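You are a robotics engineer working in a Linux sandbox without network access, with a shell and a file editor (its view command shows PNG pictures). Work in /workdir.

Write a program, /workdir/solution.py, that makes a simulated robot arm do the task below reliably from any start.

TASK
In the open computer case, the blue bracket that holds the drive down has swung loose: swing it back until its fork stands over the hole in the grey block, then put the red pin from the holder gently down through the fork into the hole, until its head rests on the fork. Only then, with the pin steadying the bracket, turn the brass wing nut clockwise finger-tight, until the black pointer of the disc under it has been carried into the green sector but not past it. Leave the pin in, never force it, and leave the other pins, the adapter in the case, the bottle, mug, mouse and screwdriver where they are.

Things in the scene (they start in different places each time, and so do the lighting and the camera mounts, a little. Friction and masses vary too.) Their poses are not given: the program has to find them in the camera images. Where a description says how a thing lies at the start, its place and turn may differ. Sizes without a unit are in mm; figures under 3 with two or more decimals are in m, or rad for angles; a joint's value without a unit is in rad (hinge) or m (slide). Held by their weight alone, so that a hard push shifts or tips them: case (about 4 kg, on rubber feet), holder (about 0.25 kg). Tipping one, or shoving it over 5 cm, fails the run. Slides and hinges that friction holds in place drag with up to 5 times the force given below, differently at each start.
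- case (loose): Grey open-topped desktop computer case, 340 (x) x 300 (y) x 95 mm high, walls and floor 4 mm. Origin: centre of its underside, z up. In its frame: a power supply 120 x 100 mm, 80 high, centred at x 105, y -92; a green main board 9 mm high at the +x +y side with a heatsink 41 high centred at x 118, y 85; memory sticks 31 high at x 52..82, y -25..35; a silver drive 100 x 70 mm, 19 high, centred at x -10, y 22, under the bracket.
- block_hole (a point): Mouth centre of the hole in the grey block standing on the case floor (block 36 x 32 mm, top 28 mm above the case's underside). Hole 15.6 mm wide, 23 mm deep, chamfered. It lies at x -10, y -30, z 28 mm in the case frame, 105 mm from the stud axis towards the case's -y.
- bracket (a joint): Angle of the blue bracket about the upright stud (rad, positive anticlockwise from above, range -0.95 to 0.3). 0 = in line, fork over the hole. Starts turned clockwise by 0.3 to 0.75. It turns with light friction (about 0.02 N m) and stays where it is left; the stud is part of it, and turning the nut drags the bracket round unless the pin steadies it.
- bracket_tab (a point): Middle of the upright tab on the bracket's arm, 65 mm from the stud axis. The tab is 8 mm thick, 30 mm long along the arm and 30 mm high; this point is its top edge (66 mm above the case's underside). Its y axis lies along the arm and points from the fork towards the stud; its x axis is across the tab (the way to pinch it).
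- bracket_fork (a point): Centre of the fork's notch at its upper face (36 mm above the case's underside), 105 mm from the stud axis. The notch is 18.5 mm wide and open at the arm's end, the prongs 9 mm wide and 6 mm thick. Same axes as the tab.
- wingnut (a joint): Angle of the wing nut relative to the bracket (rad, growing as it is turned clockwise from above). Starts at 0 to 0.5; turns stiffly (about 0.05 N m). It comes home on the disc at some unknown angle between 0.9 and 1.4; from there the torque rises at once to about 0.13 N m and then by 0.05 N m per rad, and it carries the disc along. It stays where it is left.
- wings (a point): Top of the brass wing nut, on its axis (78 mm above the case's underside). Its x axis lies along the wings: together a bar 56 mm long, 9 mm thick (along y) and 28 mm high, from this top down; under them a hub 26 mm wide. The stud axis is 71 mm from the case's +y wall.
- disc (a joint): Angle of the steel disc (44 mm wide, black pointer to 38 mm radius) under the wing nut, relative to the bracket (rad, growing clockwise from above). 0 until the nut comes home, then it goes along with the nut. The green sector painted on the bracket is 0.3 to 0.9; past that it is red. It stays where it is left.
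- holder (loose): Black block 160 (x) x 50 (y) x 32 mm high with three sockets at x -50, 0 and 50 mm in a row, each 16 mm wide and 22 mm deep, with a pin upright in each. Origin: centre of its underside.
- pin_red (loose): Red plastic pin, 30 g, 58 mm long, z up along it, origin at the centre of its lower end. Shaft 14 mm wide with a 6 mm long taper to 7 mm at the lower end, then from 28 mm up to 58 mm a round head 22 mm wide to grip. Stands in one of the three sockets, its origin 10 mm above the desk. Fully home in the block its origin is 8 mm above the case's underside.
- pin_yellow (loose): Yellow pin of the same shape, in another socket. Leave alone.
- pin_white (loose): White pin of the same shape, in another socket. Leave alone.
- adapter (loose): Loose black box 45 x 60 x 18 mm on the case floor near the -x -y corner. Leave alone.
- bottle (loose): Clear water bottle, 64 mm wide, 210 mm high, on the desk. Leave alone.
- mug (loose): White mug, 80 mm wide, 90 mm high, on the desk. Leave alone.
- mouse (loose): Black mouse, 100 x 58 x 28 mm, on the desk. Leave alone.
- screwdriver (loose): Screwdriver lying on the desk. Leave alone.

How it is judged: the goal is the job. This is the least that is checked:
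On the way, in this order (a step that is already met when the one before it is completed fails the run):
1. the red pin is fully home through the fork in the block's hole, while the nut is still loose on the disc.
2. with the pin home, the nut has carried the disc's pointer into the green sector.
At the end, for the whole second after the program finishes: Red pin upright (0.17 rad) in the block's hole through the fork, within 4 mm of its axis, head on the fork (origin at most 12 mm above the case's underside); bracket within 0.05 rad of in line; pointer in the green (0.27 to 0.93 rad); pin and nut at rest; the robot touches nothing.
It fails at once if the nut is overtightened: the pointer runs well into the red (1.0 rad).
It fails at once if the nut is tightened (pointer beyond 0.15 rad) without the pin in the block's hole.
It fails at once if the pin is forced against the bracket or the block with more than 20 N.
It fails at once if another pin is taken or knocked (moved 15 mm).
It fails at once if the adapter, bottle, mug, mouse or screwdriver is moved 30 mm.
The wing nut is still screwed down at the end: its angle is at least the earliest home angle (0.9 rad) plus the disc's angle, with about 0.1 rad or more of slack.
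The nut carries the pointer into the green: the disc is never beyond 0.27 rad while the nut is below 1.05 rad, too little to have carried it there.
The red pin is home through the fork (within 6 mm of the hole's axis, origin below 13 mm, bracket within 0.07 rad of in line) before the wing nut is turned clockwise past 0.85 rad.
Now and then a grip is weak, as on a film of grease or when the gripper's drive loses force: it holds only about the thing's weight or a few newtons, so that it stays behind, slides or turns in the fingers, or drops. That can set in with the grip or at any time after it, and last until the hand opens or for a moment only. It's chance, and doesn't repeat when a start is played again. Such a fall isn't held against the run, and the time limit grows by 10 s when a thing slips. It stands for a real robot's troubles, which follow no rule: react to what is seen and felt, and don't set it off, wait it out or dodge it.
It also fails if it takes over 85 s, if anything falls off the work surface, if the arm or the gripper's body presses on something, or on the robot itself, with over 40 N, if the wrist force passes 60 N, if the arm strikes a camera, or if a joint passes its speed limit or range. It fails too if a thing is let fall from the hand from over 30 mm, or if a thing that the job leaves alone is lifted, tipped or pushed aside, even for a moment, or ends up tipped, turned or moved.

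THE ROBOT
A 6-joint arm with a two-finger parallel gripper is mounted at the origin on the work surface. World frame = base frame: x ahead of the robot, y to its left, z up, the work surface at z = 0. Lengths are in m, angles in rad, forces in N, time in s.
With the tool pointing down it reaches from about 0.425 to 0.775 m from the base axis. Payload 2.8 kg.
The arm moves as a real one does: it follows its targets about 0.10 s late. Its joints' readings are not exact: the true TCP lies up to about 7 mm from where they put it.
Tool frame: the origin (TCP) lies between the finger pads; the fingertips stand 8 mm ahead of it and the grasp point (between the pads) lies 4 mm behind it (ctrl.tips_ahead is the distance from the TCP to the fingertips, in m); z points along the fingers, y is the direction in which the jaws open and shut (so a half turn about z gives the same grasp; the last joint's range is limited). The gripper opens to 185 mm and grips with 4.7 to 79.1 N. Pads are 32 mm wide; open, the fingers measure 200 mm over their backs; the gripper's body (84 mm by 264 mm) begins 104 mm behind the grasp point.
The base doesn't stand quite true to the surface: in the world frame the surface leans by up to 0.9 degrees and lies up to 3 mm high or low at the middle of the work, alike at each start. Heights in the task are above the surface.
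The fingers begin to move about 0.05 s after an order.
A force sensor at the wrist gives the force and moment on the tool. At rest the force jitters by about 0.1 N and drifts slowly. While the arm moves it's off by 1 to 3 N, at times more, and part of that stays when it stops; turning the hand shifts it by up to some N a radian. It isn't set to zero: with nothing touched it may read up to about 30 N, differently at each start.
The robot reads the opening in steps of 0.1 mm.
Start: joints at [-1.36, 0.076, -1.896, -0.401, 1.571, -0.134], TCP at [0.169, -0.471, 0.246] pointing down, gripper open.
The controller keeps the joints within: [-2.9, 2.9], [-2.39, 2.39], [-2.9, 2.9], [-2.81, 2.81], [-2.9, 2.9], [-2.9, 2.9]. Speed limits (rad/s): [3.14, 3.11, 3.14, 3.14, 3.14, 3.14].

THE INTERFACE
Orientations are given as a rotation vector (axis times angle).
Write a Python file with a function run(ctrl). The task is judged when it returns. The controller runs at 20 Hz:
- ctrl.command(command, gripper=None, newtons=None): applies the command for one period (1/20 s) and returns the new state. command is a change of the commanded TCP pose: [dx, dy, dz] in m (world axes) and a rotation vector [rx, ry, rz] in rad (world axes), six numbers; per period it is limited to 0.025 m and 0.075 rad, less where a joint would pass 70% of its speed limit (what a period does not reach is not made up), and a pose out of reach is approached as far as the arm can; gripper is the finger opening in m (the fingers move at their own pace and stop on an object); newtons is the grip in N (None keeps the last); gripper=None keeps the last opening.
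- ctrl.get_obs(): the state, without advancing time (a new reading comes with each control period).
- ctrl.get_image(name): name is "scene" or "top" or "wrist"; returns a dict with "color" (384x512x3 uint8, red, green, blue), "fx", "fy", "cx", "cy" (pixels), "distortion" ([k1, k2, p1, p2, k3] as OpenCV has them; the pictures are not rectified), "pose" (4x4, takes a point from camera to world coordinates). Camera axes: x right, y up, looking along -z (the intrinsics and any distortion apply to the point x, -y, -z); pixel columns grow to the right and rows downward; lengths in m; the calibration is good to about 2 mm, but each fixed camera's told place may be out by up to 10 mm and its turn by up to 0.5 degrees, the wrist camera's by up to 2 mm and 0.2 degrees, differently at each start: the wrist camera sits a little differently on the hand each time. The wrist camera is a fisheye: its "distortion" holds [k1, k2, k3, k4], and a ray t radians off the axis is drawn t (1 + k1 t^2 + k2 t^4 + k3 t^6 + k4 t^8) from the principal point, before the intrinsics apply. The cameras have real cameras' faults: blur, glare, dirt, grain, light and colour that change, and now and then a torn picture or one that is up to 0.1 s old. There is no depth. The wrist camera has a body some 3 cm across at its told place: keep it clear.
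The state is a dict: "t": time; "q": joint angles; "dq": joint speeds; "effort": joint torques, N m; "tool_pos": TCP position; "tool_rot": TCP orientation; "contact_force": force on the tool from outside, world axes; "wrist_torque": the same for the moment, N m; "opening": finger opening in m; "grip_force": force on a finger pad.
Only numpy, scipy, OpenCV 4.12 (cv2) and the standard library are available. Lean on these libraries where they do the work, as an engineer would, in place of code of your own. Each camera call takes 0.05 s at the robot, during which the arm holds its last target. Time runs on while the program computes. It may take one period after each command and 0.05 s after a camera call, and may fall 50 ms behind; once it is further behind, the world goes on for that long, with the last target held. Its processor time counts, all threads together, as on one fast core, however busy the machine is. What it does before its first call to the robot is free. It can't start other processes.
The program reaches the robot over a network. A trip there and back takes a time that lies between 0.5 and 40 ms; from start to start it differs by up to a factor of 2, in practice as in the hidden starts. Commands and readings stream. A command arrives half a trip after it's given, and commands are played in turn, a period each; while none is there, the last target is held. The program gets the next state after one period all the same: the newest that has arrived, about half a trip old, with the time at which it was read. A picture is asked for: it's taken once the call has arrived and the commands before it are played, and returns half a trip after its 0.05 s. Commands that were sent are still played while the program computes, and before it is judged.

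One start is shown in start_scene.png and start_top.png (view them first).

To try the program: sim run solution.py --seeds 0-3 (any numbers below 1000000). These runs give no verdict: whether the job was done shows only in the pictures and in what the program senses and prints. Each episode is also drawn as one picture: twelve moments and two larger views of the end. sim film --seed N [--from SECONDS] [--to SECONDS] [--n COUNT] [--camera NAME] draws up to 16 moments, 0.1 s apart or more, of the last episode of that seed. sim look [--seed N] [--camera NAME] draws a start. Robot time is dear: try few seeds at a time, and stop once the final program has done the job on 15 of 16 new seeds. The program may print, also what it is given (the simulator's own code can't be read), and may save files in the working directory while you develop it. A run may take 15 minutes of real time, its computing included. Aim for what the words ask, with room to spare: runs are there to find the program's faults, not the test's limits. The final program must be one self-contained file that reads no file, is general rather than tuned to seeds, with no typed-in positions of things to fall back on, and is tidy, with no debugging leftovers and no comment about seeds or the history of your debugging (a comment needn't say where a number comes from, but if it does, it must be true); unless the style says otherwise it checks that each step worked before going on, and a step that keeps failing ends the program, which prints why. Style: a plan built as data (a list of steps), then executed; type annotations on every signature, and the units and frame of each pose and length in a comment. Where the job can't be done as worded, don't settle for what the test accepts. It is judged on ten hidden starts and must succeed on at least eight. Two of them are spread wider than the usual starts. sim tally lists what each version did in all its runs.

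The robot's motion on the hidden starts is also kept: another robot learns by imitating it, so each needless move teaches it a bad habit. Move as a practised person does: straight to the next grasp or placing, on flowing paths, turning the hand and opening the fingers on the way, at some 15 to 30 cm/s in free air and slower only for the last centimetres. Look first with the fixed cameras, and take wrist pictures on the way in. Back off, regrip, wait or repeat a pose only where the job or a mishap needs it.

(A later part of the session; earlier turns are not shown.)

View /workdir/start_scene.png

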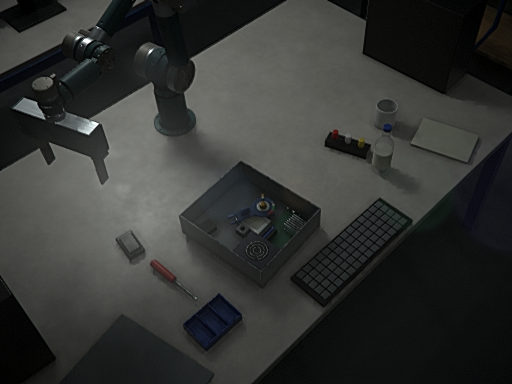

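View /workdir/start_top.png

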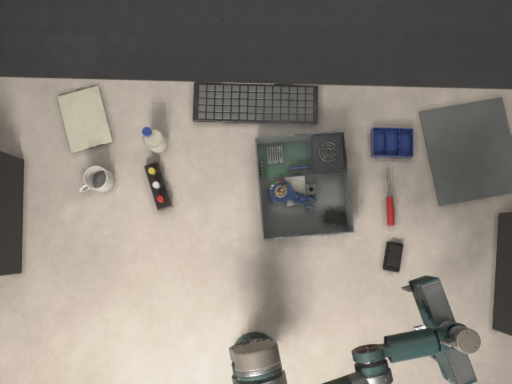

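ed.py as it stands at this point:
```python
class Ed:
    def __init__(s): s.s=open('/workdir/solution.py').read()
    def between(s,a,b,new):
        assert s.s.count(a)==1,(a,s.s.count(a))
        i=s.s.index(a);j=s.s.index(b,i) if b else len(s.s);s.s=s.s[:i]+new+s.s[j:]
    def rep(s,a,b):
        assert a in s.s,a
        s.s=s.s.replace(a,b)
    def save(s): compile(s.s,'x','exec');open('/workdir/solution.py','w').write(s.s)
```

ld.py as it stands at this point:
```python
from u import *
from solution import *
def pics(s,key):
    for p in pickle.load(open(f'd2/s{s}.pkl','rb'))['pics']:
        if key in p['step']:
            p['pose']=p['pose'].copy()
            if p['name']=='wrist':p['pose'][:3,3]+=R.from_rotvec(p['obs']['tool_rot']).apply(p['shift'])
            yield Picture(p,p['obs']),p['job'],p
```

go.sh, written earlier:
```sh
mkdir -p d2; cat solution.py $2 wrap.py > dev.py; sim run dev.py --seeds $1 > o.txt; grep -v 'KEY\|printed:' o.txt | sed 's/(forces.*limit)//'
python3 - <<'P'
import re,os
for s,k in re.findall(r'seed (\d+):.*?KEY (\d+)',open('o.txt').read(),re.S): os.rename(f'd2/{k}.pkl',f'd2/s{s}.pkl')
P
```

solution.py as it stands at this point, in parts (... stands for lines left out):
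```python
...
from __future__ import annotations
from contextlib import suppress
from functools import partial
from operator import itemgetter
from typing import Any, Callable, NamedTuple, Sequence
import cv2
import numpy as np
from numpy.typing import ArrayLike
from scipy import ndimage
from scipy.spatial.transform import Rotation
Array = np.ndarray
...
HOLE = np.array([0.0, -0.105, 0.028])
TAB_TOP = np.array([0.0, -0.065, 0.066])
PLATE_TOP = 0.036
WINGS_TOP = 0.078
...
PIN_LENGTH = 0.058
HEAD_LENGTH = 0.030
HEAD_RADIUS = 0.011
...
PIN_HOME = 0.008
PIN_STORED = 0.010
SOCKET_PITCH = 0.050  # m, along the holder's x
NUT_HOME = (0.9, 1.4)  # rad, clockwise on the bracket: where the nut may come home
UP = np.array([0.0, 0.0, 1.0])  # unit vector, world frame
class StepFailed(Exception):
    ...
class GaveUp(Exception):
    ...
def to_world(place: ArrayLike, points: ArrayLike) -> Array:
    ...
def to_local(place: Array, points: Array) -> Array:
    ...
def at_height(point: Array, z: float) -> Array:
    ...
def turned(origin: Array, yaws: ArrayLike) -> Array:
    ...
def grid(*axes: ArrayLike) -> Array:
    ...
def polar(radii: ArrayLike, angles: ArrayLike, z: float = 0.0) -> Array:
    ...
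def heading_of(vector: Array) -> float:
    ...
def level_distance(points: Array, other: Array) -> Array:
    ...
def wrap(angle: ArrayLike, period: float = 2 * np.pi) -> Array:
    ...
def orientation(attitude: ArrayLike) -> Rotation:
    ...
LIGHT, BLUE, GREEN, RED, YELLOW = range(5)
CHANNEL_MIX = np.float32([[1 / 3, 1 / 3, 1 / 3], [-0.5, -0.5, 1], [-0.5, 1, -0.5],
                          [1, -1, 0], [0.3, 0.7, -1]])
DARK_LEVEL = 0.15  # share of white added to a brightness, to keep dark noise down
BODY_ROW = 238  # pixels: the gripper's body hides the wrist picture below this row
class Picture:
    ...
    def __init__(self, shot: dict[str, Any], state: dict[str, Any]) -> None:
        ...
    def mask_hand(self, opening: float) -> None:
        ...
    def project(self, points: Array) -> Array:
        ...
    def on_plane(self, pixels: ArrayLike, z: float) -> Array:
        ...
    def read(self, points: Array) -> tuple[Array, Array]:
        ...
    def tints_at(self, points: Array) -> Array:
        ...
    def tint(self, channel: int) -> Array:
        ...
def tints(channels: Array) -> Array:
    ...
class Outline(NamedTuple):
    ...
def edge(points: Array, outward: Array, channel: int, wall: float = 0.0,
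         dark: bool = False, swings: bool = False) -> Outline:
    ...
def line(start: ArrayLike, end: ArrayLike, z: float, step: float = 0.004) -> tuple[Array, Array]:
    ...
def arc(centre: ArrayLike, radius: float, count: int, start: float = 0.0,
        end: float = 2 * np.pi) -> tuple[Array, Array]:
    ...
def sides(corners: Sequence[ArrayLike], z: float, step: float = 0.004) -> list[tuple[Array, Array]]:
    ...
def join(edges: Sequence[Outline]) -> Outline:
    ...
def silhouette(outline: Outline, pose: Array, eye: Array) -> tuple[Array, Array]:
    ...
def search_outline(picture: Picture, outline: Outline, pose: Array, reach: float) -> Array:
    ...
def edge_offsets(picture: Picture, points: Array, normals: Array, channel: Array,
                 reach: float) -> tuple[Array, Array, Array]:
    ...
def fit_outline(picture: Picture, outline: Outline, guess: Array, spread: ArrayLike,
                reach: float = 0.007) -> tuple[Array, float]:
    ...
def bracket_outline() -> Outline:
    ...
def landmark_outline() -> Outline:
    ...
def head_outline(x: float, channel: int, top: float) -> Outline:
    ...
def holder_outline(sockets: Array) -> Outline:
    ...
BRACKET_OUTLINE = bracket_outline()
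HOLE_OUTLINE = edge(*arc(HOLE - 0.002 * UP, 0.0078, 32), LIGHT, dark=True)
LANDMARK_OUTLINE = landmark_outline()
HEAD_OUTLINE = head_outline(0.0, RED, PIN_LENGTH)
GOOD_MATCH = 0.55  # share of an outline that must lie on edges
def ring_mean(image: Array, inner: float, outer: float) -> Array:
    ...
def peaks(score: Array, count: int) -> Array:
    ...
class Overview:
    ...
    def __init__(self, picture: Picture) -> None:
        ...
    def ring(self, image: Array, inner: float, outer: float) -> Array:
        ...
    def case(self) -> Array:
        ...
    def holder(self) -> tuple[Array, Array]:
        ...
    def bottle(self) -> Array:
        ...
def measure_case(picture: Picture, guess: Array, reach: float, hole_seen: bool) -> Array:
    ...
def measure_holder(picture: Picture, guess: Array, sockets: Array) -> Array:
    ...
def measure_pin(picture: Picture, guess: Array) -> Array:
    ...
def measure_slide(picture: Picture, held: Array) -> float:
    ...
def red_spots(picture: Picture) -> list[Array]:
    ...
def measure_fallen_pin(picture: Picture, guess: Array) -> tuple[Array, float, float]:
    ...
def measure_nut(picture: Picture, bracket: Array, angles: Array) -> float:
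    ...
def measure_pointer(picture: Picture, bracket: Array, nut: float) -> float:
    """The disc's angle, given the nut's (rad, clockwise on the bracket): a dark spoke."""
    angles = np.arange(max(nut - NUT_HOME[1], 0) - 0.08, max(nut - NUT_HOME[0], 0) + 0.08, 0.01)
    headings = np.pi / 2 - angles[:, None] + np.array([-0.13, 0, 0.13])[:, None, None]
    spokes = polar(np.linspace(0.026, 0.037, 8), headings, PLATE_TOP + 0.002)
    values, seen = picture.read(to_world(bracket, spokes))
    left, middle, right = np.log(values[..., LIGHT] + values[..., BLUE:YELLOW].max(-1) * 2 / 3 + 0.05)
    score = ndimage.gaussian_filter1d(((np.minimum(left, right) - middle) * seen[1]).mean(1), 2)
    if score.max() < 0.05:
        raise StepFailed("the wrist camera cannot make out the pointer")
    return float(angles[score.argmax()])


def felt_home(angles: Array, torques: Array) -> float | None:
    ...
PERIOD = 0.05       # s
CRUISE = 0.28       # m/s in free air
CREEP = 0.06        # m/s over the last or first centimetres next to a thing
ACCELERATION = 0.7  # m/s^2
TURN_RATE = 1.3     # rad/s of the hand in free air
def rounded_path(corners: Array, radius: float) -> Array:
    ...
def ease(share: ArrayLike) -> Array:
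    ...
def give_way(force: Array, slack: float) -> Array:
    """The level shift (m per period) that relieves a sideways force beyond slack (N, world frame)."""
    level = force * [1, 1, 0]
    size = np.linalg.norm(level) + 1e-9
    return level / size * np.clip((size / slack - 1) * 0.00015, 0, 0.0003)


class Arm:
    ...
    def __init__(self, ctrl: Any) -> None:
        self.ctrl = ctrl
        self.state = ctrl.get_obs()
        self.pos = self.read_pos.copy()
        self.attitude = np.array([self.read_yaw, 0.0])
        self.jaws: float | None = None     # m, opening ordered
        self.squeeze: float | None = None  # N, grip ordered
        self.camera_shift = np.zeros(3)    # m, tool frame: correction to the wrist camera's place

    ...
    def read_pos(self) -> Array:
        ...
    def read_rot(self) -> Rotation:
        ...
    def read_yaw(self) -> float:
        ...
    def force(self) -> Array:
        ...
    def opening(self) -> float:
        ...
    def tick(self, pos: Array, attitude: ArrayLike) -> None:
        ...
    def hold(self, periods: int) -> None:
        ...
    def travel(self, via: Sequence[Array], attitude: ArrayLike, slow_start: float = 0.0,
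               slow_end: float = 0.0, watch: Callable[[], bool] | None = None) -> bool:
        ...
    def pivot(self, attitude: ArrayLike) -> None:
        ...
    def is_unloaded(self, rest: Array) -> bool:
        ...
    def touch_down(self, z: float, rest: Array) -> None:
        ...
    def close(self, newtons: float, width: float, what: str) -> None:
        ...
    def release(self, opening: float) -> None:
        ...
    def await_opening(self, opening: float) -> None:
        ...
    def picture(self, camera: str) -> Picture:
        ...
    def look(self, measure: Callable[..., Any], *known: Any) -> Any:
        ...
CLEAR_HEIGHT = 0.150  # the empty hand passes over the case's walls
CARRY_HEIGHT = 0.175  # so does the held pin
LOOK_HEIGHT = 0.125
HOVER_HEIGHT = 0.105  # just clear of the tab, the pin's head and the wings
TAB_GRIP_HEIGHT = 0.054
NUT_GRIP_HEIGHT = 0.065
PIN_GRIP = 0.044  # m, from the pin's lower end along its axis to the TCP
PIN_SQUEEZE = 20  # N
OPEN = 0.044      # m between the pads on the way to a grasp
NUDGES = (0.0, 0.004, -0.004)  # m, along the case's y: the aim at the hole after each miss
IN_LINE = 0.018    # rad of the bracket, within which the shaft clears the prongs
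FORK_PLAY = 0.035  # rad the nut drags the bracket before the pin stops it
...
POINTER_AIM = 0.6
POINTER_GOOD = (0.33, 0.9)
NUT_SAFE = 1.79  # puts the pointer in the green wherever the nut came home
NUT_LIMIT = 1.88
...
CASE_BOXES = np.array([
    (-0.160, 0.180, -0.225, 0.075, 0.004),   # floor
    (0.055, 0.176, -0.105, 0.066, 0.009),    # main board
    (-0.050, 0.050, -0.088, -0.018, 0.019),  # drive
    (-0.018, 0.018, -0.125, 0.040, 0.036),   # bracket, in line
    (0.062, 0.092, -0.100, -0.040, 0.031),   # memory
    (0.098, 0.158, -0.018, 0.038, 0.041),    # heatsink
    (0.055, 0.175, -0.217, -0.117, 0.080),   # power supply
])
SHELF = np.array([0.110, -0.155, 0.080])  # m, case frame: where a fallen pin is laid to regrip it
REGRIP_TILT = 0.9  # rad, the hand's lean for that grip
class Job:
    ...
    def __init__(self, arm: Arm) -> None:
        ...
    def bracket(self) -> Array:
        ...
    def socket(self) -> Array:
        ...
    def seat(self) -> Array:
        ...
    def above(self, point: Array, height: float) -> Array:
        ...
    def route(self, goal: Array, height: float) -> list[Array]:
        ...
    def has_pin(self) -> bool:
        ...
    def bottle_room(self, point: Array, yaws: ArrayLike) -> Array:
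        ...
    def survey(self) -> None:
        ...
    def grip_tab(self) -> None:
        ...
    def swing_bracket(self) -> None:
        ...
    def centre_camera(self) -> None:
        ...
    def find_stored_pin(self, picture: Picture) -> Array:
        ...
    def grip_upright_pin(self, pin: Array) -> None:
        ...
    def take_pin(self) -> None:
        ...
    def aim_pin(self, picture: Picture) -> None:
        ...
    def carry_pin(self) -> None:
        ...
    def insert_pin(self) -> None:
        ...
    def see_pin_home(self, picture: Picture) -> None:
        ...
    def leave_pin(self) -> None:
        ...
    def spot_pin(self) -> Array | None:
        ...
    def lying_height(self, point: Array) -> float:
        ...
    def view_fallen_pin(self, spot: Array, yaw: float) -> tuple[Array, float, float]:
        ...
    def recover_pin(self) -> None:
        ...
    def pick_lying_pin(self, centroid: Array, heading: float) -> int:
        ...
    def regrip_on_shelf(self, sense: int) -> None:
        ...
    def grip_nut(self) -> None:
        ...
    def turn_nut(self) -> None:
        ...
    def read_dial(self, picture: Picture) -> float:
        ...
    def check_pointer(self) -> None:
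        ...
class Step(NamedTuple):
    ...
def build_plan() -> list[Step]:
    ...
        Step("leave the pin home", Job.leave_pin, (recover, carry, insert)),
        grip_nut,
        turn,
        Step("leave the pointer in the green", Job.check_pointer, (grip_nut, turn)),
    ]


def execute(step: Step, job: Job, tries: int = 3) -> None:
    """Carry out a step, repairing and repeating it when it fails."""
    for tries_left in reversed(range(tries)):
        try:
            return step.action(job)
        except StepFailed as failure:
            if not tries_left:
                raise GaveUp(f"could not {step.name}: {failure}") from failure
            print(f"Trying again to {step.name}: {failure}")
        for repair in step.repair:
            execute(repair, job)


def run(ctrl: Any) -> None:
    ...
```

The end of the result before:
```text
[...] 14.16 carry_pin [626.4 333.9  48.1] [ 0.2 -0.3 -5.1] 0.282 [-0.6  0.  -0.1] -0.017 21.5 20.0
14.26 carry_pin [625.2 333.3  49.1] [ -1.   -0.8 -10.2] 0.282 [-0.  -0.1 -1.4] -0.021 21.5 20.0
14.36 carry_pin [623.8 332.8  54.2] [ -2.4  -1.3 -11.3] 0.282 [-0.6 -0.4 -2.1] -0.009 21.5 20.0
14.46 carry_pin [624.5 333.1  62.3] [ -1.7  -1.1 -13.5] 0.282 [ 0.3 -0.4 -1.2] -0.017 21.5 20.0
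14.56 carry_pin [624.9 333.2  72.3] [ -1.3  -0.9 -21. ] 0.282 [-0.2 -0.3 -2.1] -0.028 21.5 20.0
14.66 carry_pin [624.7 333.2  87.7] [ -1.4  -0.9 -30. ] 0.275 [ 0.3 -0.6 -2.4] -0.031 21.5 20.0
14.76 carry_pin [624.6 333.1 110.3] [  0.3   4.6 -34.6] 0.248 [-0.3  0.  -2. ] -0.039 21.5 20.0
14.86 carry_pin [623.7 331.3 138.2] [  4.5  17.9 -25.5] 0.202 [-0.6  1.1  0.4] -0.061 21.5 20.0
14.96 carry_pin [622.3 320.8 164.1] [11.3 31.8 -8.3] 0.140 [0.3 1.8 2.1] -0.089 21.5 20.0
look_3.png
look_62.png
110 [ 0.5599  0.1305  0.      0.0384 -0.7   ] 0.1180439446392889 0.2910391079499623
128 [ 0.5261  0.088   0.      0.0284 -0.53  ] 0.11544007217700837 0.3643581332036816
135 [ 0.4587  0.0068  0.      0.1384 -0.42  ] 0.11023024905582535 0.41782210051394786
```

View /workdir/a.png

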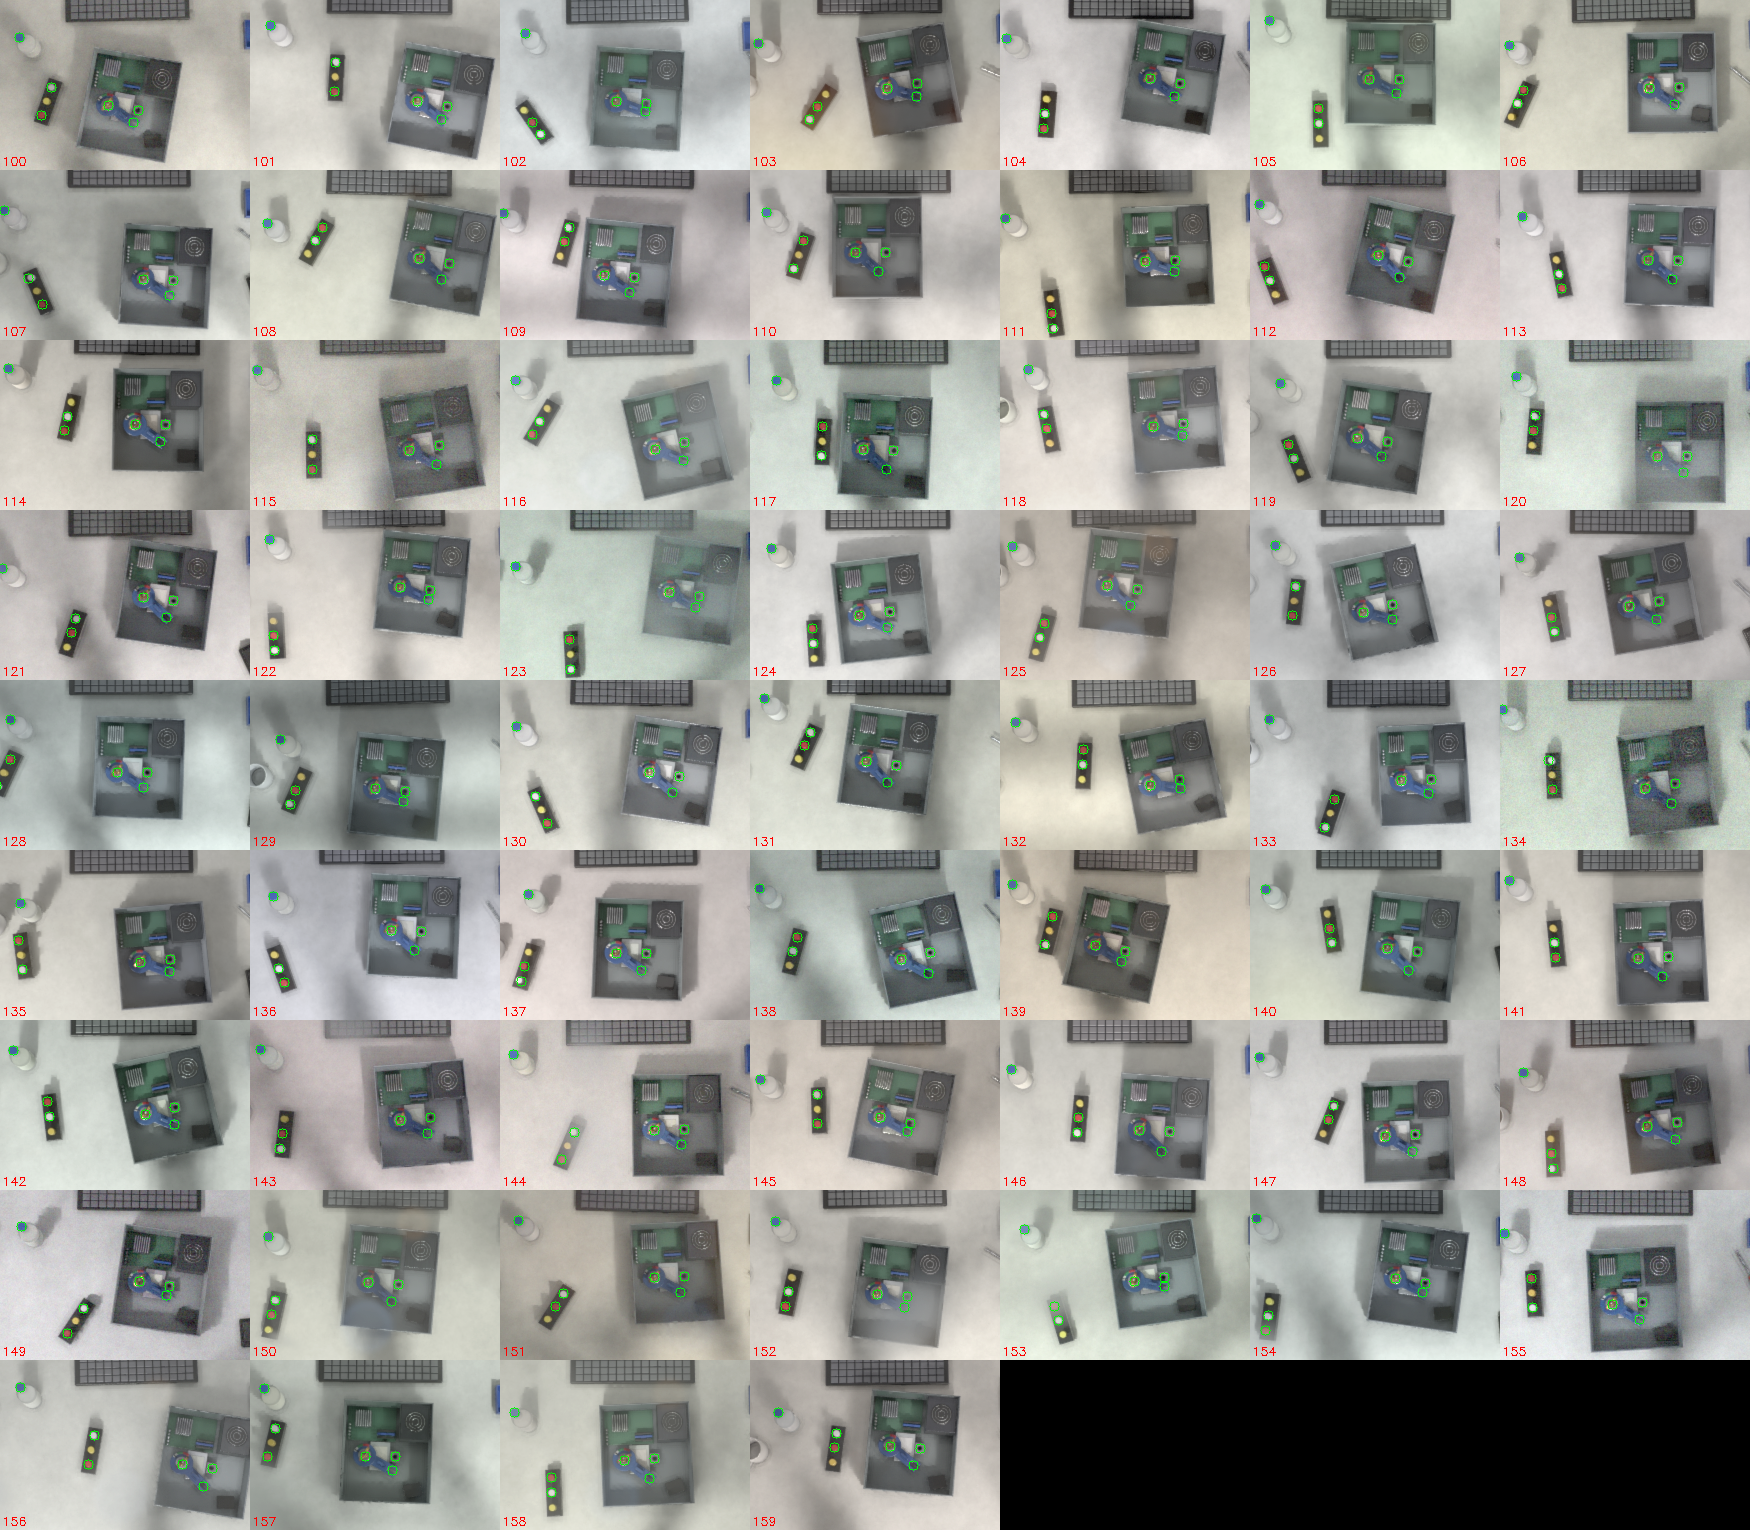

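```bash
cd /workdir; sed -i 's/tries: int = 3/tries: int = 5/' solution.py; for s in 123 135 153 134 139 156; do bash go.sh $s | grep -v '1 run'; done
```

```bash
cd /workdir; sed -n '/^# -* the job/,$p' solution.py; awk 'length>100{print FILENAME": "FNR": "length}' solution.py; wc -l solution.py; grep -o "^ *def [a-z_]*" solution.py | sort | uniq -d
```

```text
seed 123: ran (21.14 s, 0.06 s of it while the program computed)
  peaks : {'wrist_N': 13.64, 'joint_speed': 0.4}
    swing -0.008 shift -0.1 z 0.6 | slide -4 [ 0. -0. 44.] | seat [ 0.7 -0.7  0.3] | pin 0.6 nut0 0.41 | tilt 5.5 br -0.041 nut 1.75 hand 1.80 home 1.20 ptr 0.51
    Done: the pin is home and the pointer is in the green.
    pics 8
seed 135: ran (20.87 s)
  peaks : {'wrist_N': 14.3, 'joint_speed': 0.38}
    swing -0.007 shift 0.0 z -2.7 | slide -4 [-0. -0. 45.] | seat [ 0.9 -0.6  1.7] | pin 0.9 nut0 0.42 | tilt 4.4 br -0.041 nut 1.54 hand 1.57 home 0.98 ptr 0.53
    Done: the pin is home and the pointer is in the green.
    pics 8
seed 153: ran (21.29 s, 0.07 s of it while the program computed)
  peaks : {'wrist_N': 9.39, 'joint_speed': 0.37}
    swing -0.004 shift -0.8 z -0.5 | slide -3 [ 0. -0. 45.] | seat [ 0.9 -0.6 -0.4] | pin 0.3 nut0 0.00 | tilt 4.3 br -0.041 nut 1.55 hand 1.59 home 1.00 ptr 0.54
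    Done: the pin is home and the pointer is in the green.
    pics 8
seed 134: ran (21.55 s, 0.07 s of it while the program computed)
  peaks : {'wrist_N': 10.83, 'joint_speed': 0.43}
    swing -0.014 shift 0.8 z -0.9 | slide -2 [ 0. -0. 45.] | seat [ 0.7 -0.6 -1.3] | pin 0.3 nut0 0.16 | tilt 5.3 br -0.039 nut 1.77 hand 1.79 home 1.20 ptr 0.54
    Done: the pin is home and the pointer is in the green.
    pics 8
seed 139: ran (21.76 s, 0.09 s of it while the program computed)
  peaks : {'wrist_N': 12.41, 'joint_speed': 0.4}
    swing -0.004 shift -0.3 z -0.6 | slide -2 [ 0.  0. 45.] | seat [ 0.6 -0.3 -1.5] | pin 0.1 nut0 0.36 | tilt 5.7 br -0.038 nut 1.86 hand 1.87 home 1.42 ptr 0.38
    Done: the pin is home and the pointer is in the green.
    pics 8
seed 156: ran (21.28 s, 0.05 s of it while the program computed)
  peaks : {'wrist_N': 13.74, 'joint_speed': 0.54}
    swing 0.009 shift -0.9 z -0.5 | slide -3 [-0. -0. 45.] | seat [ 0.8 -0.8 -1. ] | pin 0.6 nut0 0.03 | tilt 4.9 br -0.040 nut 1.58 hand 1.62 home 1.02 ptr 0.58
    Done: the pin is home and the pointer is in the green.
    pics 8
```

```text
# ---------------------------------------------------------------- the job

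# TCP heights: m above the desk.
CLEAR_HEIGHT = 0.150  # the empty hand passes over the case's walls
CARRY_HEIGHT = 0.175  # so does the held pin
LOOK_HEIGHT = 0.125
HOVER_HEIGHT = 0.105  # just clear of the tab, the pin's head and the wings
TAB_GRIP_HEIGHT = 0.054
NUT_GRIP_HEIGHT = 0.065
PIN_GRIP = 0.044  # m, from the pin's lower end along its axis to the TCP
PIN_SQUEEZE = 20  # N
OPEN = 0.044      # m between the pads on the way to a grasp

NUDGES = (0.0, 0.004, -0.004)  # m, along the case's y: the aim at the hole after each miss
IN_LINE = 0.018    # rad of the bracket, within which the shaft clears the prongs
FORK_PLAY = 0.035  # rad the nut drags the bracket before the pin stops it
# Angles of the disc and the nut: rad, clockwise on the bracket.
POINTER_AIM = 0.6
POINTER_GOOD = (0.33, 0.9)
NUT_SAFE = 1.79  # puts the pointer in the green wherever the nut came home
NUT_LIMIT = 1.88

# Things a fallen pin may lie on, as (x from, x to, y from, y to, top): m, case frame.
CASE_BOXES = np.array([
    (-0.160, 0.180, -0.225, 0.075, 0.004),   # floor
    (0.055, 0.176, -0.105, 0.066, 0.009),    # main board
    (-0.050, 0.050, -0.088, -0.018, 0.019),  # drive
    (-0.018, 0.018, -0.125, 0.040, 0.036),   # bracket, in line
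    (0.062, 0.092, -0.100, -0.040, 0.031),   # memory
    (0.098, 0.158, -0.018, 0.038, 0.041),    # heatsink
    (0.055, 0.175, -0.217, -0.117, 0.080),   # power supply
])
SHELF = np.array([0.110, -0.155, 0.080])  # m, case frame: where a fallen pin is laid to regrip it
REGRIP_TILT = 0.9  # rad, the hand's lean for that grip


class Job:
    """What is known of the scene, and the steps that change it."""

    case: Array     # pose, m and rad, world frame
    holder: Array   # place, m and rad, world frame
    sockets: Array  # m, holder frame: x of the red, yellow and white pins
    bottle: Array   # m, world frame
    held: Array     # m, tool frame: the gripped pin's lower end
    nut: float      # rad, clockwise on the bracket
    first_view: Picture

    def __init__(self, arm: Arm) -> None:
        self.arm = arm
        self.case_is_rough = True
        self.nut_home: float | None = None  # rad, clockwise on the bracket
        self.slide = 0.0  # m that the pin seems to have slid down the tool's z, at least
        self.misses = 0
        self.pin_fell_in = False
        self.pin_was_left = False

    @property
    def bracket(self) -> Array:
        """The bracket's place."""
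        return turned(self.case, self.case[3] + self.case[4])

    @property
    def socket(self) -> Array:
        """The red pin's lower end when in the holder (m, world frame)."""
        return to_world(self.holder, [self.sockets[0], 0, PIN_STORED])

    @property
    def seat(self) -> Array:
        """The red pin's lower end when home (m, world frame)."""
        return to_world(self.case, at_height(HOLE, PIN_HOME))

    def above(self, point: Array, height: float) -> Array:
        """The position (m, world frame) over a point, at a height (m) above the desk."""
        return at_height(point, self.case[2] + height)

    def route(self, goal: Array, height: float) -> list[Array]:
        """Up to a height (m above the desk), across, and down to goal (m, world frame)."""
        here = self.arm.pos
        if level_distance(goal, here) < 0.02:
            return [goal]
        climb = [self.above(here, height)] if here[2] < self.case[2] + height - 0.01 else []
        return [*climb, self.above(goal, height), goal]

    def has_pin(self) -> bool:
        """Whether the fingers are closed on something as wide as the pin's head."""
        return self.arm.jaws == 0 and abs(self.arm.opening - 2 * HEAD_RADIUS) < 0.004

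    def bottle_room(self, point: Array, yaws: ArrayLike) -> Array:
        """The gap (m) from the gripper's body, over point (m, world frame), to the bottle."""
        bottle = np.abs(to_local(turned(point, yaws), self.bottle)[..., :2])
        return np.linalg.norm(np.maximum(bottle - [0.042, 0.132], 0), axis=-1) - 0.032

    # The bracket

    def survey(self) -> None:
        """Find the case, the holder and the bottle with the top camera."""
        self.first_view = self.arm.picture("top")
        overview = Overview(self.first_view)
        self.case = overview.case()
        self.holder, self.sockets = overview.holder()
        self.bottle = overview.bottle()

    def grip_tab(self) -> None:
        """Fly in over the tab, measure the case on the way down, and pinch the tab."""
        arm = self.arm
        arm.release(OPEN)
        view = self.above(to_world(self.bracket, TAB_TOP), LOOK_HEIGHT)
        arm.travel(self.route(view, CARRY_HEIGHT), (self.bracket[3] - np.pi / 2, 0))
        arm.hold(2)
        guess = self.case
        self.case = arm.look(measure_case, guess, 0.036, True)
        if self.case_is_rough:  # the top camera's error is much the same for everything it saw
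            self.holder[:3] += (self.case - guess)[:3]
            self.bottle += (self.case - guess)[:3]
            self.case_is_rough = False
        grip = self.above(to_world(self.bracket, TAB_TOP), TAB_GRIP_HEIGHT)
        arm.travel([grip + 0.045 * UP, grip], (self.bracket[3] - np.pi / 2, 0), slow_end=0.012)
        arm.close(10, 0.008, "the tab")
        self.case = arm.look(measure_case, self.case, 0.0, True)

    def swing_bracket(self) -> None:
        """Carry the tab round the stud until the fork is seen over the hole."""
        arm = self.arm
        for _ in range(3):
            angle, sense = abs(self.case[4]), -np.sign(self.case[4])
            radius, attitude = arm.pos - self.case[:3], arm.attitude
            start = heading_of(arm.read_pos - self.case[:3])
            ordered, rate, left = 0.0, 0.0, angle
            while left > 0.004 + 0.12 * rate and ordered < angle + 0.06:
                # The arm falls short against friction, so the last bit is crept by its readings.
                rate = min(rate + 0.2, 1.0, max(8 * (angle + 0.01 - ordered), 0.08))
                ordered += rate * PERIOD
                arm.tick(to_world(turned(self.case, sense * ordered), radius),
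                         attitude + [sense * min(ordered, angle), 0])
                left = angle - sense * wrap(heading_of(arm.read_pos - self.case[:3]) - start)
            self.case = arm.look(measure_case, np.r_[self.case[:4], 0], 0.0, True)
            if abs(self.case[4]) < IN_LINE:
                self.centre_camera()
                return
        raise StepFailed(f"the bracket stays {self.case[4]:.2f} rad out of line")

    def centre_camera(self) -> None:
        """Correct the wrist camera's place: a squarely pinched tab is midway between the pads."""
        arm = self.arm
        aside = arm.read_rot.inv().apply(to_world(self.bracket, TAB_TOP) - arm.read_pos)[1]
        if arm.opening < 0.009 and abs(aside) < 0.004:
            arm.camera_shift[1] -= aside
            self.case[:3] -= arm.read_rot.apply([0, aside, 0])

    # The pin

    def find_stored_pin(self, picture: Picture) -> Array:
        """The lower end of the red pin in its socket (m, world frame)."""
        self.holder = measure_holder(picture, self.holder, self.sockets)
        return measure_pin(picture, self.socket)

    def grip_upright_pin(self, pin: Array) -> None:
        """Come down on the pin whose lower end is at pin (m, world frame) and grip its head."""
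        arm = self.arm
        grip = pin + PIN_GRIP * UP
        arm.await_opening(OPEN - 0.008)
        arm.travel([grip + 0.05 * UP, grip], arm.attitude, slow_end=0.015)
        arm.close(PIN_SQUEEZE, 2 * HEAD_RADIUS, "the pin")
        self.held = arm.read_rot.inv().apply(pin - arm.read_pos) * [1, 0, 1]

    def take_pin(self) -> None:
        """Grip the red pin in the holder, with the jaws across the row if the bottle allows."""
        arm = self.arm
        arm.release(OPEN)
        twists = np.arange(-1.6, 1.2, 0.05)
        yaws = wrap(self.holder[3], np.pi) + twists
        room = np.minimum(self.bottle_room(self.socket, yaws), 0.035)
        yaw = yaws[np.argmax(room - 0.005 * np.abs(twists))]
        arm.travel(self.route(self.above(self.socket, LOOK_HEIGHT), CLEAR_HEIGHT), (yaw, 0),
                   slow_start=0.008)
        arm.hold(2)
        self.grip_upright_pin(arm.look(self.find_stored_pin))

    def aim_pin(self, picture: Picture) -> None:
        """Allow for a pin that has slid in the fingers, or for the arm's error when it leans."""
        if abs(self.arm.attitude[1]) > 0.1:
            self.case, self.slide = measure_case(picture, self.case, 0.009, False), 0.0
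        else:
            self.slide = max(measure_slide(picture, self.held) - 0.004, 0.0)

    def carry_pin(self) -> None:
        """Bring the pin over the fork, upright, minding that it stays in the hand."""
        arm = self.arm
        if self.pin_fell_in:
            return
        lean = np.sign(self.held[0]) * (abs(self.held[0]) > HEAD_RADIUS)
        attitude = (self.case[3] + (np.pi / 2 if lean < 0 else -np.pi / 2),
                    lean * (REGRIP_TILT - np.pi / 2))
        hover = self.above(self.seat - orientation(attitude).apply(self.held), HOVER_HEIGHT)
        if arm.travel(self.route(hover, CARRY_HEIGHT), attitude, 0.02, watch=self.has_pin):
            arm.hold(3 if lean else 0)
            arm.look(self.aim_pin)
        if not self.has_pin():
            raise StepFailed("the pin has slipped out of the fingers")

    def insert_pin(self) -> None:
        """Lower the pin, giving way to what it touches, until its head lands on the fork."""
        arm = self.arm
        goal = self.seat - orientation(arm.attitude).apply(self.held)
        aim = to_world(turned(goal, self.case[3]), [0, NUDGES[self.misses % len(NUDGES)], 0])
        rest, speed, stalled = arm.force, 0.0, 0
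        while self.has_pin():
            stroke_left = arm.read_pos[2] - goal[2]
            height = stroke_left - self.slide
            if height > 0.032:  # still above the fork, so the sensor's zero can be followed
                rest = rest + 0.2 * (arm.force - rest)
            force = arm.force - rest
            # A weak grip lets the landed pin slide up unfelt: stop before the fingers land too.
            seated = stroke_left < -0.004 or (height < 0.010 and force[2] > 2.5)
            if seated or stalled > 25:
                arm.tick(at_height(arm.pos, arm.read_pos[2] + 0.0005), arm.attitude)
                if seated:
                    return
                self.misses += 1
                raise StepFailed("the pin does not enter the hole")
            speed = min(speed + 0.025, np.interp(height, [0.004, 0.010, 0.029, 0.05],
                                                 [0.009, 0.019, 0.019, 0.08]))
            z = arm.pos[2] - speed * PERIOD
            if force[2] > 4:
                z, stalled = max(arm.pos[2], arm.read_pos[2] - 0.001), stalled + 1
            if height < 0.032:
                aim += give_way(force, 1.5)
            arm.tick(at_height(arm.pos + np.clip(aim - arm.pos, -0.001, 0.001), z), arm.attitude)

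    def see_pin_home(self, picture: Picture) -> None:
        """Check the pin from aside, where a head that stands proud seems further off."""
        self.case = measure_case(picture, self.case, 0.006, False)
        shift = measure_pin(picture, self.seat) - self.seat
        away = polar(1.0, heading_of(self.seat - picture.pose[:3, 3]))
        if shift @ away > 0.003 or np.linalg.norm(shift) > 0.0065:
            raise StepFailed("the pin's head does not rest on the fork")
        if abs(self.case[4]) > 0.06:
            raise StepFailed("the pin does not pass through the fork")
        self.nut = measure_nut(picture, self.bracket, np.arange(-0.25, 0.8, 0.01))

    def leave_pin(self) -> None:
        """Let go of the pin, cross to the nut, and see from there that the pin is home."""
        arm = self.arm
        self.pin_fell_in, self.pin_was_left = False, True
        arm.release(OPEN)
        arm.travel([self.above(arm.pos, HOVER_HEIGHT + 0.012), self.above(self.case, HOVER_HEIGHT)],
                   (self.case[3] - 0.25, 0), slow_start=0.015)
        arm.hold(2)
        arm.look(self.see_pin_home)

    # A pin that has slipped

    def spot_pin(self) -> Array | None:
        """A red thing (m, world frame) that is neither the dial nor was lying about before."""
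        fixtures = np.array([to_world(self.bracket, polar(0.035, 0.37, PLATE_TOP)),
                             self.above(self.case, NUT_GRIP_HEIGHT)])
        red, yellow = (cv2.blur(self.first_view.tint(colour), (3, 3)) for colour in (RED, YELLOW))
        rows, columns = np.nonzero(red > np.maximum(yellow, 0.13))
        old = self.first_view.on_plane(np.c_[columns, rows], 0.02)
        old = old[(level_distance(old, self.socket) > 0.045) & (level_distance(old, self.case) > 0.09)]
        for camera in ("wrist", "top", "scene"):
            picture = self.arm.picture(camera)
            dial = picture.on_plane(picture.project(fixtures), 0.02)
            for spot in red_spots(picture):
                tint = picture.tints_at(spot[None])[0]
                if (tint[RED] > max(1.3 * tint[YELLOW], 0.13) and 0.3 < np.linalg.norm(spot) < 0.8
                        and level_distance(dial, spot).min() > 0.025
                        and level_distance(old, spot).min(initial=1) > 0.04):
                    return spot
        return None

    def lying_height(self, point: Array) -> float:
        """Height (m above the desk) of the axis of a pin lying at point (m, world frame)."""
        x, y, _ = to_local(self.case, point)
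        return HEAD_RADIUS + max((top for x0, x1, y0, y1, top in CASE_BOXES
                                  if x0 < x < x1 and y0 < y < y1), default=0.0)

    def view_fallen_pin(self, spot: Array, yaw: float) -> tuple[Array, float, float]:
        """Hover over spot (m, world frame) and measure the pin there once it lies still."""
        arm = self.arm
        view = self.above(spot - polar(0.05, yaw), CARRY_HEIGHT)
        arm.travel(self.route(view, CARRY_HEIGHT), (yaw, 0))
        for _ in range(12):
            arm.hold(2)
            guess = self.above(spot, self.lying_height(spot))
            spot, heading, length = arm.look(measure_fallen_pin, guess)
            if np.linalg.norm(spot - guess) < 0.001:
                return spot, heading, length
        raise StepFailed("the pin keeps rolling")

    def recover_pin(self) -> None:
        """Get the pin back into the hand, wherever it has stayed or fallen."""
        arm = self.arm
        if self.has_pin():
            return
        arm.release(OPEN)
        if level_distance(arm.pos, self.socket) < 0.04:
            with suppress(StepFailed):
                return self.take_pin()
        arm.hold(8)
        spot = self.spot_pin()
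        if spot is None:  # the arm may be hiding it
            aside = polar(0.5, heading_of(self.seat) - 0.7)
            arm.travel(self.route(self.above(aside, 0.24), 0.24), (-np.pi / 2, 0))
            spot = self.spot_pin()
        if spot is None:
            raise StepFailed("the red pin is nowhere to be seen within reach")
        spot, heading, length = self.view_fallen_pin(spot, arm.attitude[0])
        if level_distance(spot, self.socket) < 0.02 and length < 0.048:
            self.take_pin()
        elif level_distance(spot, self.seat) < 0.02 and length < 0.048:
            self.pin_fell_in = not self.pin_was_left
            if self.pin_was_left:  # and was not home, so it has to be put in again
                arm.travel([self.above(self.seat, LOOK_HEIGHT)], (self.case[3] - np.pi / 2, 0))
                self.grip_upright_pin(self.seat + 0.003 * UP)
        elif abs(length - PIN_LENGTH) > 0.014:
            raise StepFailed("the red thing found is not the pin lying flat")
        else:
            self.regrip_on_shelf(self.pick_lying_pin(spot, heading))

    def pick_lying_pin(self, centroid: Array, heading: float) -> int:
        """Grip a lying pin's head from above, given its centroid (m, world frame) and heading.

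        Returns 1 if its tip points along the tool's x, or -1 if the other way.
        """
        arm = self.arm
        sense = 1 if abs(wrap(heading + 0.3)) < np.pi / 2 else -1
        yaw = wrap(heading + 0.3, np.pi) - 0.3
        grip = centroid - polar(0.011, heading)
        if self.bottle_room(grip, yaw) < 0.008:
            raise StepFailed("the fallen pin lies too close to the bottle")
        arm.jaws = 0.036
        arm.travel([self.above(grip, LOOK_HEIGHT)], (yaw, 0))
        arm.hold(3)
        rest = arm.force
        arm.travel([grip + 0.022 * UP], (yaw, 0), slow_end=0.1,
                   watch=partial(arm.is_unloaded, rest))
        arm.touch_down(grip[2], rest)
        arm.close(PIN_SQUEEZE, 2 * HEAD_RADIUS, "the fallen pin")
        return sense

    def regrip_on_shelf(self, sense: int) -> None:
        """Lay the level pin on the power supply and grip it aslant, so it can be stood up."""
        arm = self.arm
        yaw = self.case[3] - sense * np.pi / 2
        head = to_world(self.case, SHELF + HEAD_RADIUS * UP)
        if not arm.travel(self.route(head + 0.012 * UP, CARRY_HEIGHT), (yaw, 0), 0.09, 0.01,
                          self.has_pin):
            raise StepFailed("the pin has slipped out of the fingers")
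        arm.hold(2)
        arm.touch_down(head[2] - 0.006, arm.force)
        arm.release(0.029)  # the pads stay close by, so that the pin cannot roll off
        arm.travel([head + 0.010 * UP], (yaw, 0))
        arm.pivot((yaw, sense * REGRIP_TILT))
        arm.touch_down(head[2] + 0.004, arm.force)
        arm.close(PIN_SQUEEZE, 2 * HEAD_RADIUS, "the pin")
        tip = head + polar(0.044, self.case[3] - np.pi / 2)
        self.held = arm.read_rot.inv().apply(tip - arm.read_pos) * [1, 0, 1]

    # The nut

    def grip_nut(self) -> None:
        """Pinch the wings."""
        arm = self.arm
        arm.release(OPEN)
        grip, attitude = self.above(self.case, NUT_GRIP_HEIGHT), (self.bracket[3] - self.nut, 0)
        arm.travel([grip + 0.035 * UP, grip], attitude, slow_end=0.012)
        arm.close(25, 0.009, "the wings")

    def turn_nut(self) -> None:
        """Turn clockwise, feel the nut come home, and go on to the middle of the green."""
        arm = self.arm
        zero = self.case[3] - FORK_PLAY  # rad, world frame: the hand's yaw at a nut angle of 0
        angles, torques, rate, home = [], [], 0.0, self.nut_home
        centre, rest = arm.pos, arm.force
        while arm.opening < 0.013:  # wider, and the wings are prising a weak grip open
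            goal = NUT_SAFE if home is None else min(home + POINTER_AIM, NUT_LIMIT)
            left = goal - (zero - arm.attitude[0])
            if left < 0.002:
                break
            rate = min(rate + 0.15, 0.8, np.sqrt(4 * left), left / PERIOD)
            shift = np.clip(arm.pos + give_way(arm.force - rest, 6.0) - centre, -0.003, 0.003)
            arm.tick(centre + shift, arm.attitude - [rate * PERIOD, 0])
            angles.append(wrap(zero - arm.read_yaw))
            torques.append(arm.state["wrist_torque"][2])
            home = self.nut_home or felt_home(np.array(angles), np.array(torques))
        self.nut, self.nut_home = zero - arm.attitude[0], home
        arm.hold(2)

    def read_dial(self, picture: Picture) -> float:
        """The disc's angle (rad, clockwise on the bracket); notes the nut's angle as well."""
        self.case = measure_case(picture, np.r_[self.case[:4], 0], 0.003, False)
        self.nut = measure_nut(picture, self.bracket, self.nut + np.arange(-0.7, 0.25, 0.01))
        return measure_pointer(picture, self.bracket, self.nut)

    def check_pointer(self) -> None:
        """Let go, draw back to where the wings do not hide the pointer, and see it in the green."""
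        arm = self.arm
        arm.release(0.064)
        aside = to_world(turned(self.case, arm.attitude[0]), [-0.01, 0.025, HOVER_HEIGHT + 0.01])
        arm.travel([self.above(arm.pos, HOVER_HEIGHT), aside], arm.attitude, slow_start=0.008)
        arm.hold(2)
        try:
            pointer = arm.look(self.read_dial)
        except StepFailed:
            if self.nut_home is None:
                raise
            pointer = self.nut - self.nut_home
        if not POINTER_GOOD[0] < pointer < POINTER_GOOD[1]:
            self.nut_home = self.nut - pointer if pointer > 0.12 else None
            raise StepFailed(f"the pointer stands at {pointer:.2f} rad, not well in the green")


# ---------------------------------------------------------------- the plan

class Step(NamedTuple):
    """An action that raises StepFailed unless it worked, and what to do before trying it again."""
    name: str
    action: Callable[[Job], None]
    repair: tuple[Step, ...] = ()


def build_plan() -> list[Step]:
    """The steps of the job, in order."""
    grip_tab = Step("grip the tab", Job.grip_tab)
    recover = Step("recover the pin", Job.recover_pin)
    carry = Step("carry the pin to the fork", Job.carry_pin, (recover,))
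    insert = Step("insert the pin", Job.insert_pin, (carry,))
    grip_nut = Step("grip the wings", Job.grip_nut)
    turn = Step("turn the nut", Job.turn_nut)
    return [
        Step("survey the desk", Job.survey),
        grip_tab,
        Step("swing the bracket into line", Job.swing_bracket, (grip_tab,)),
        Step("take the red pin", Job.take_pin),
        carry,
        insert,
        Step("leave the pin home", Job.leave_pin, (recover, carry, insert)),
        grip_nut,
        turn,
        Step("leave the pointer in the green", Job.check_pointer, (grip_nut, turn)),
    ]


def execute(step: Step, job: Job, tries: int = 5) -> None:
    """Carry out a step, repairing and repeating it when it fails."""
    for tries_left in reversed(range(tries)):
        try:
            return step.action(job)
        except StepFailed as failure:
            if not tries_left:
                raise GaveUp(f"could not {step.name}: {failure}") from failure
            print(f"Trying again to {step.name}: {failure}")
        for repair in step.repair:
            execute(repair, job)


def run(ctrl: Any) -> None:
    """Do the job, or stop and say why not."""
    job = Job(Arm(ctrl))
    try:
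        for step in build_plan():
            execute(step, job)
    except GaveUp as reason:
        print(f"Stopped: {reason}")
    else:
        print("Done: the pin is home and the pointer is in the green.")
solution.py: 518: 102
solution.py: 563: 101
solution.py: 573: 102
solution.py: 979: 103
1186 solution.py
    def __init__
```

```bash
cd /workdir; python3 - <<'E'
from ed import Ed
e=Ed()
e.rep("POINTER_GOOD = (0.33, 0.9)","GREEN_SECTOR = (0.32, 0.9)  # with a little held back at the start");e.rep("POINTER_GOOD","GREEN_SECTOR")
e.rep("NUT_SAFE = 1.79  # puts the pointer in the green wherever the nut came home\nNUT_LIMIT = 1.88","NUT_SAFE = 1.79  # cannot carry the pointer past the green, wherever the nut came home\nNUT_LIMIT = 1.90")
e.rep('''    left, middle, right = np.log(values[..., LIGHT] + values[..., BLUE:YELLOW].max(-1) * 2 / 3 + 0.05)
''','''    paint = values[..., LIGHT] + values[..., BLUE:YELLOW].max(-1) * 2 / 3  # high unless black
    left, middle, right = np.log(paint + 0.05)
''')
e.rep('''"""The level shift (m per period) that relieves a sideways force beyond slack (N, world frame)."""''','''"""The level shift (m per period, world frame) that relieves a force beyond slack (N)."""''')
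e.rep('''        self.pos = self.read_pos.copy()''','''        self.pos = self.read_pos.copy()''')
e.rep('''        old = old[(level_distance(old, self.socket) > 0.045) & (level_distance(old, self.case) > 0.09)]''','''        old = old[(level_distance(old, self.socket) > 0.045)
                  & (level_distance(old, self.case) > 0.09)]''')
e.rep("tip = head + polar(0.044,","tip = head + polar(PIN_GRIP,")
e.rep("        lean = np.sign(self.held[0])","        # A pin gripped aslant is stood up by leaning the hand out over the fork's open end.\n        lean = np.sign(self.held[0])")
e.rep('''            arm.tick(at_height(arm.pos + np.clip(aim - arm.pos, -0.001, 0.001), z), arm.attitude)
''','''            arm.tick(at_height(arm.pos + np.clip(aim - arm.pos, -0.001, 0.001), z), arm.attitude)
        # A pin that slips out here has most likely dropped in; the next step looks.
''')
e.rep('''        twists = np.arange(-1.6, 1.2, 0.05)
''','''        twists = np.arange(-1.6, 1.2, 0.05)  # rad, holder frame
''')
e.rep('''        goal = self.seat - orientation(arm.attitude).apply(self.held)
''','''        goal = self.seat - orientation(arm.attitude).apply(self.held)  # TCP: m, world frame
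''')
e.rep("            stroke_left = arm.read_pos[2] - goal[2]\n            height = stroke_left - self.slide\n","            stroke_left = arm.read_pos[2] - goal[2]  # m, along the world's z\n            height = stroke_left - self.slide  # m, of the pin above its seat\n")
e.rep("        grip = centroid - polar(0.011, heading)\n","        grip = centroid - polar(0.011, heading)  # middle of the head: m, world frame\n")
e.save()
E
awk 'length>100{print FNR": "$0}' solution.py
cat > ff.py <<'E'

_n=[0]
def _fault(s,g,n):
    if s.step=='turn_nut':
        _n[0]+=1
        if 12<_n[0]<19:return .016,n
    return g,n
E
bash go.sh 128 ff.py
python3 - <<'E'
from ld import *
import solution as S
f=S.fit_outline;M=[]
def g(*a,**k):
    r=f(*a,**k);M.append(r[1]);return r
S.fit_outline=g
for s in (3,9,10,11,12,13,14,17,18,19,20,21,22,123,128,134,135,139,153,156):
    o=[]
    for key in('grip_tab','swing','take','leave','check'):
        P,j,p=next(pics(s,key));c=j['case'].copy()
        if key=='take':
            h=measure_holder(P,j['holder'],j['sockets']);q=measure_pin(P,to_world(h,[j['sockets'][0],0,.01]));o+=M[-2:]+[P.tints_at(q[None]+.058*UP)[0,RED]];continue
        if key=='swing':c[4]=0
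        c=measure_case(P,c,{'grip_tab':.036,'swing':0}.get(key,.006),key in('grip_tab','swing'));o+=M[-1:]
        if key=='swing':y=c[3]
        if key=='leave':q=measure_pin(P,to_world(c,[0,-.105,.008]));o+=M[-1:]+[P.tints_at(q[None]+.058*UP)[0,RED]]
    print(s,np.round(o,2),'final bracket',round(c[3]+c[4]-y,3))
E
```

```text
564:     return np.stack([np.interp(np.linspace(0, along[-1], 200), along, axis) for axis in points.T], 1)
seed 128: ran (24.29 s, 0.05 s of it while the program computed)
  peaks : {'wrist_N': 28.94, 'joint_speed': 0.41}
    swing -0.013 shift -1.5 z -0.9 | slide -1 [ 0. -0. 45.] | seat [ 0.7 -0.5  0.1] | pin 0.3 nut0 0.18 | tilt 4.5 br -0.043 nut 0.48 hand 0.66 home -1.00 ptr 0.02
    Trying again to leave the pointer in the green: the pointer stands at 0.02 rad, not well in the green
    tilt 4.7 br -0.039 nut 1.62 hand 1.64 home 1.04 ptr 0.55
    Done: the pin is home and the pointer is in the green.
    pics 9
1 run
3 [0.95 0.94 0.95 0.91 1.06 0.85 0.91 0.99 0.91] final bracket -0.038
9 [0.95 0.91 0.97 0.94 0.6  0.85 0.97 0.9  0.92] final bracket -0.034
10 [0.92 0.92 0.99 0.97 1.01 0.87 0.94 1.01 0.89] final bracket -0.033
11 [0.96 0.91 0.96 0.94 0.79 0.9  0.88 1.09 0.91] final bracket -0.03
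12 [0.98 0.93 0.93 1.   1.23 0.86 0.94 1.13 0.94] final bracket -0.021
13 [0.95 0.93 0.97 1.   1.02 0.88 1.   1.24 0.92] final bracket -0.033
14 [0.93 0.91 0.99 0.94 0.95 0.9  0.91 0.88 0.89] final bracket -0.031
17 [0.97 0.95 0.94 1.   1.24 0.87 1.   1.01 0.89] final bracket -0.037
18 [0.98 0.92 0.91 1.   0.81 0.86 0.97 0.97 0.9 ] final bracket -0.032
19 [0.97 0.93 0.91 0.91 0.84 0.86 0.91 1.03 0.91] final bracket -0.038
20 [0.99 0.92 0.96 0.84 1.27 0.88 0.97 1.24 0.9 ] final bracket -0.037
21 [0.96 0.94 0.97 1.   1.2  0.87 1.   1.06 0.9 ] final bracket -0.037
22 [0.94 0.92 0.64 0.97 1.13 0.87 0.94 0.83 0.91] final bracket -0.037
123 [0.92 0.88 0.93 1.   1.11 0.85 0.97 1.22 0.87] final bracket -0.037
128 [0.9  0.94 0.92 1.   0.99 0.9  1.   0.82 0.9 ] final bracket -0.042
134 [0.94 0.92 0.96 1.   1.04 0.87 0.94 1.18 0.91] final bracket -0.037
135 [0.95 0.92 0.87 0.84 0.67 0.87 0.91 0.82 0.9 ] final bracket -0.038
139 [0.92 0.92 0.74 0.97 1.15 0.86 0.94 1.06 0.9 ] final bracket -0.039
153 [0.95 0.9  0.92 1.   1.08 0.86 1.   1.02 0.89] final bracket -0.036
156 [0.94 0.94 0.97 0.88 0.95 0.88 0.91 1.1  0.88] final bracket -0.038
```

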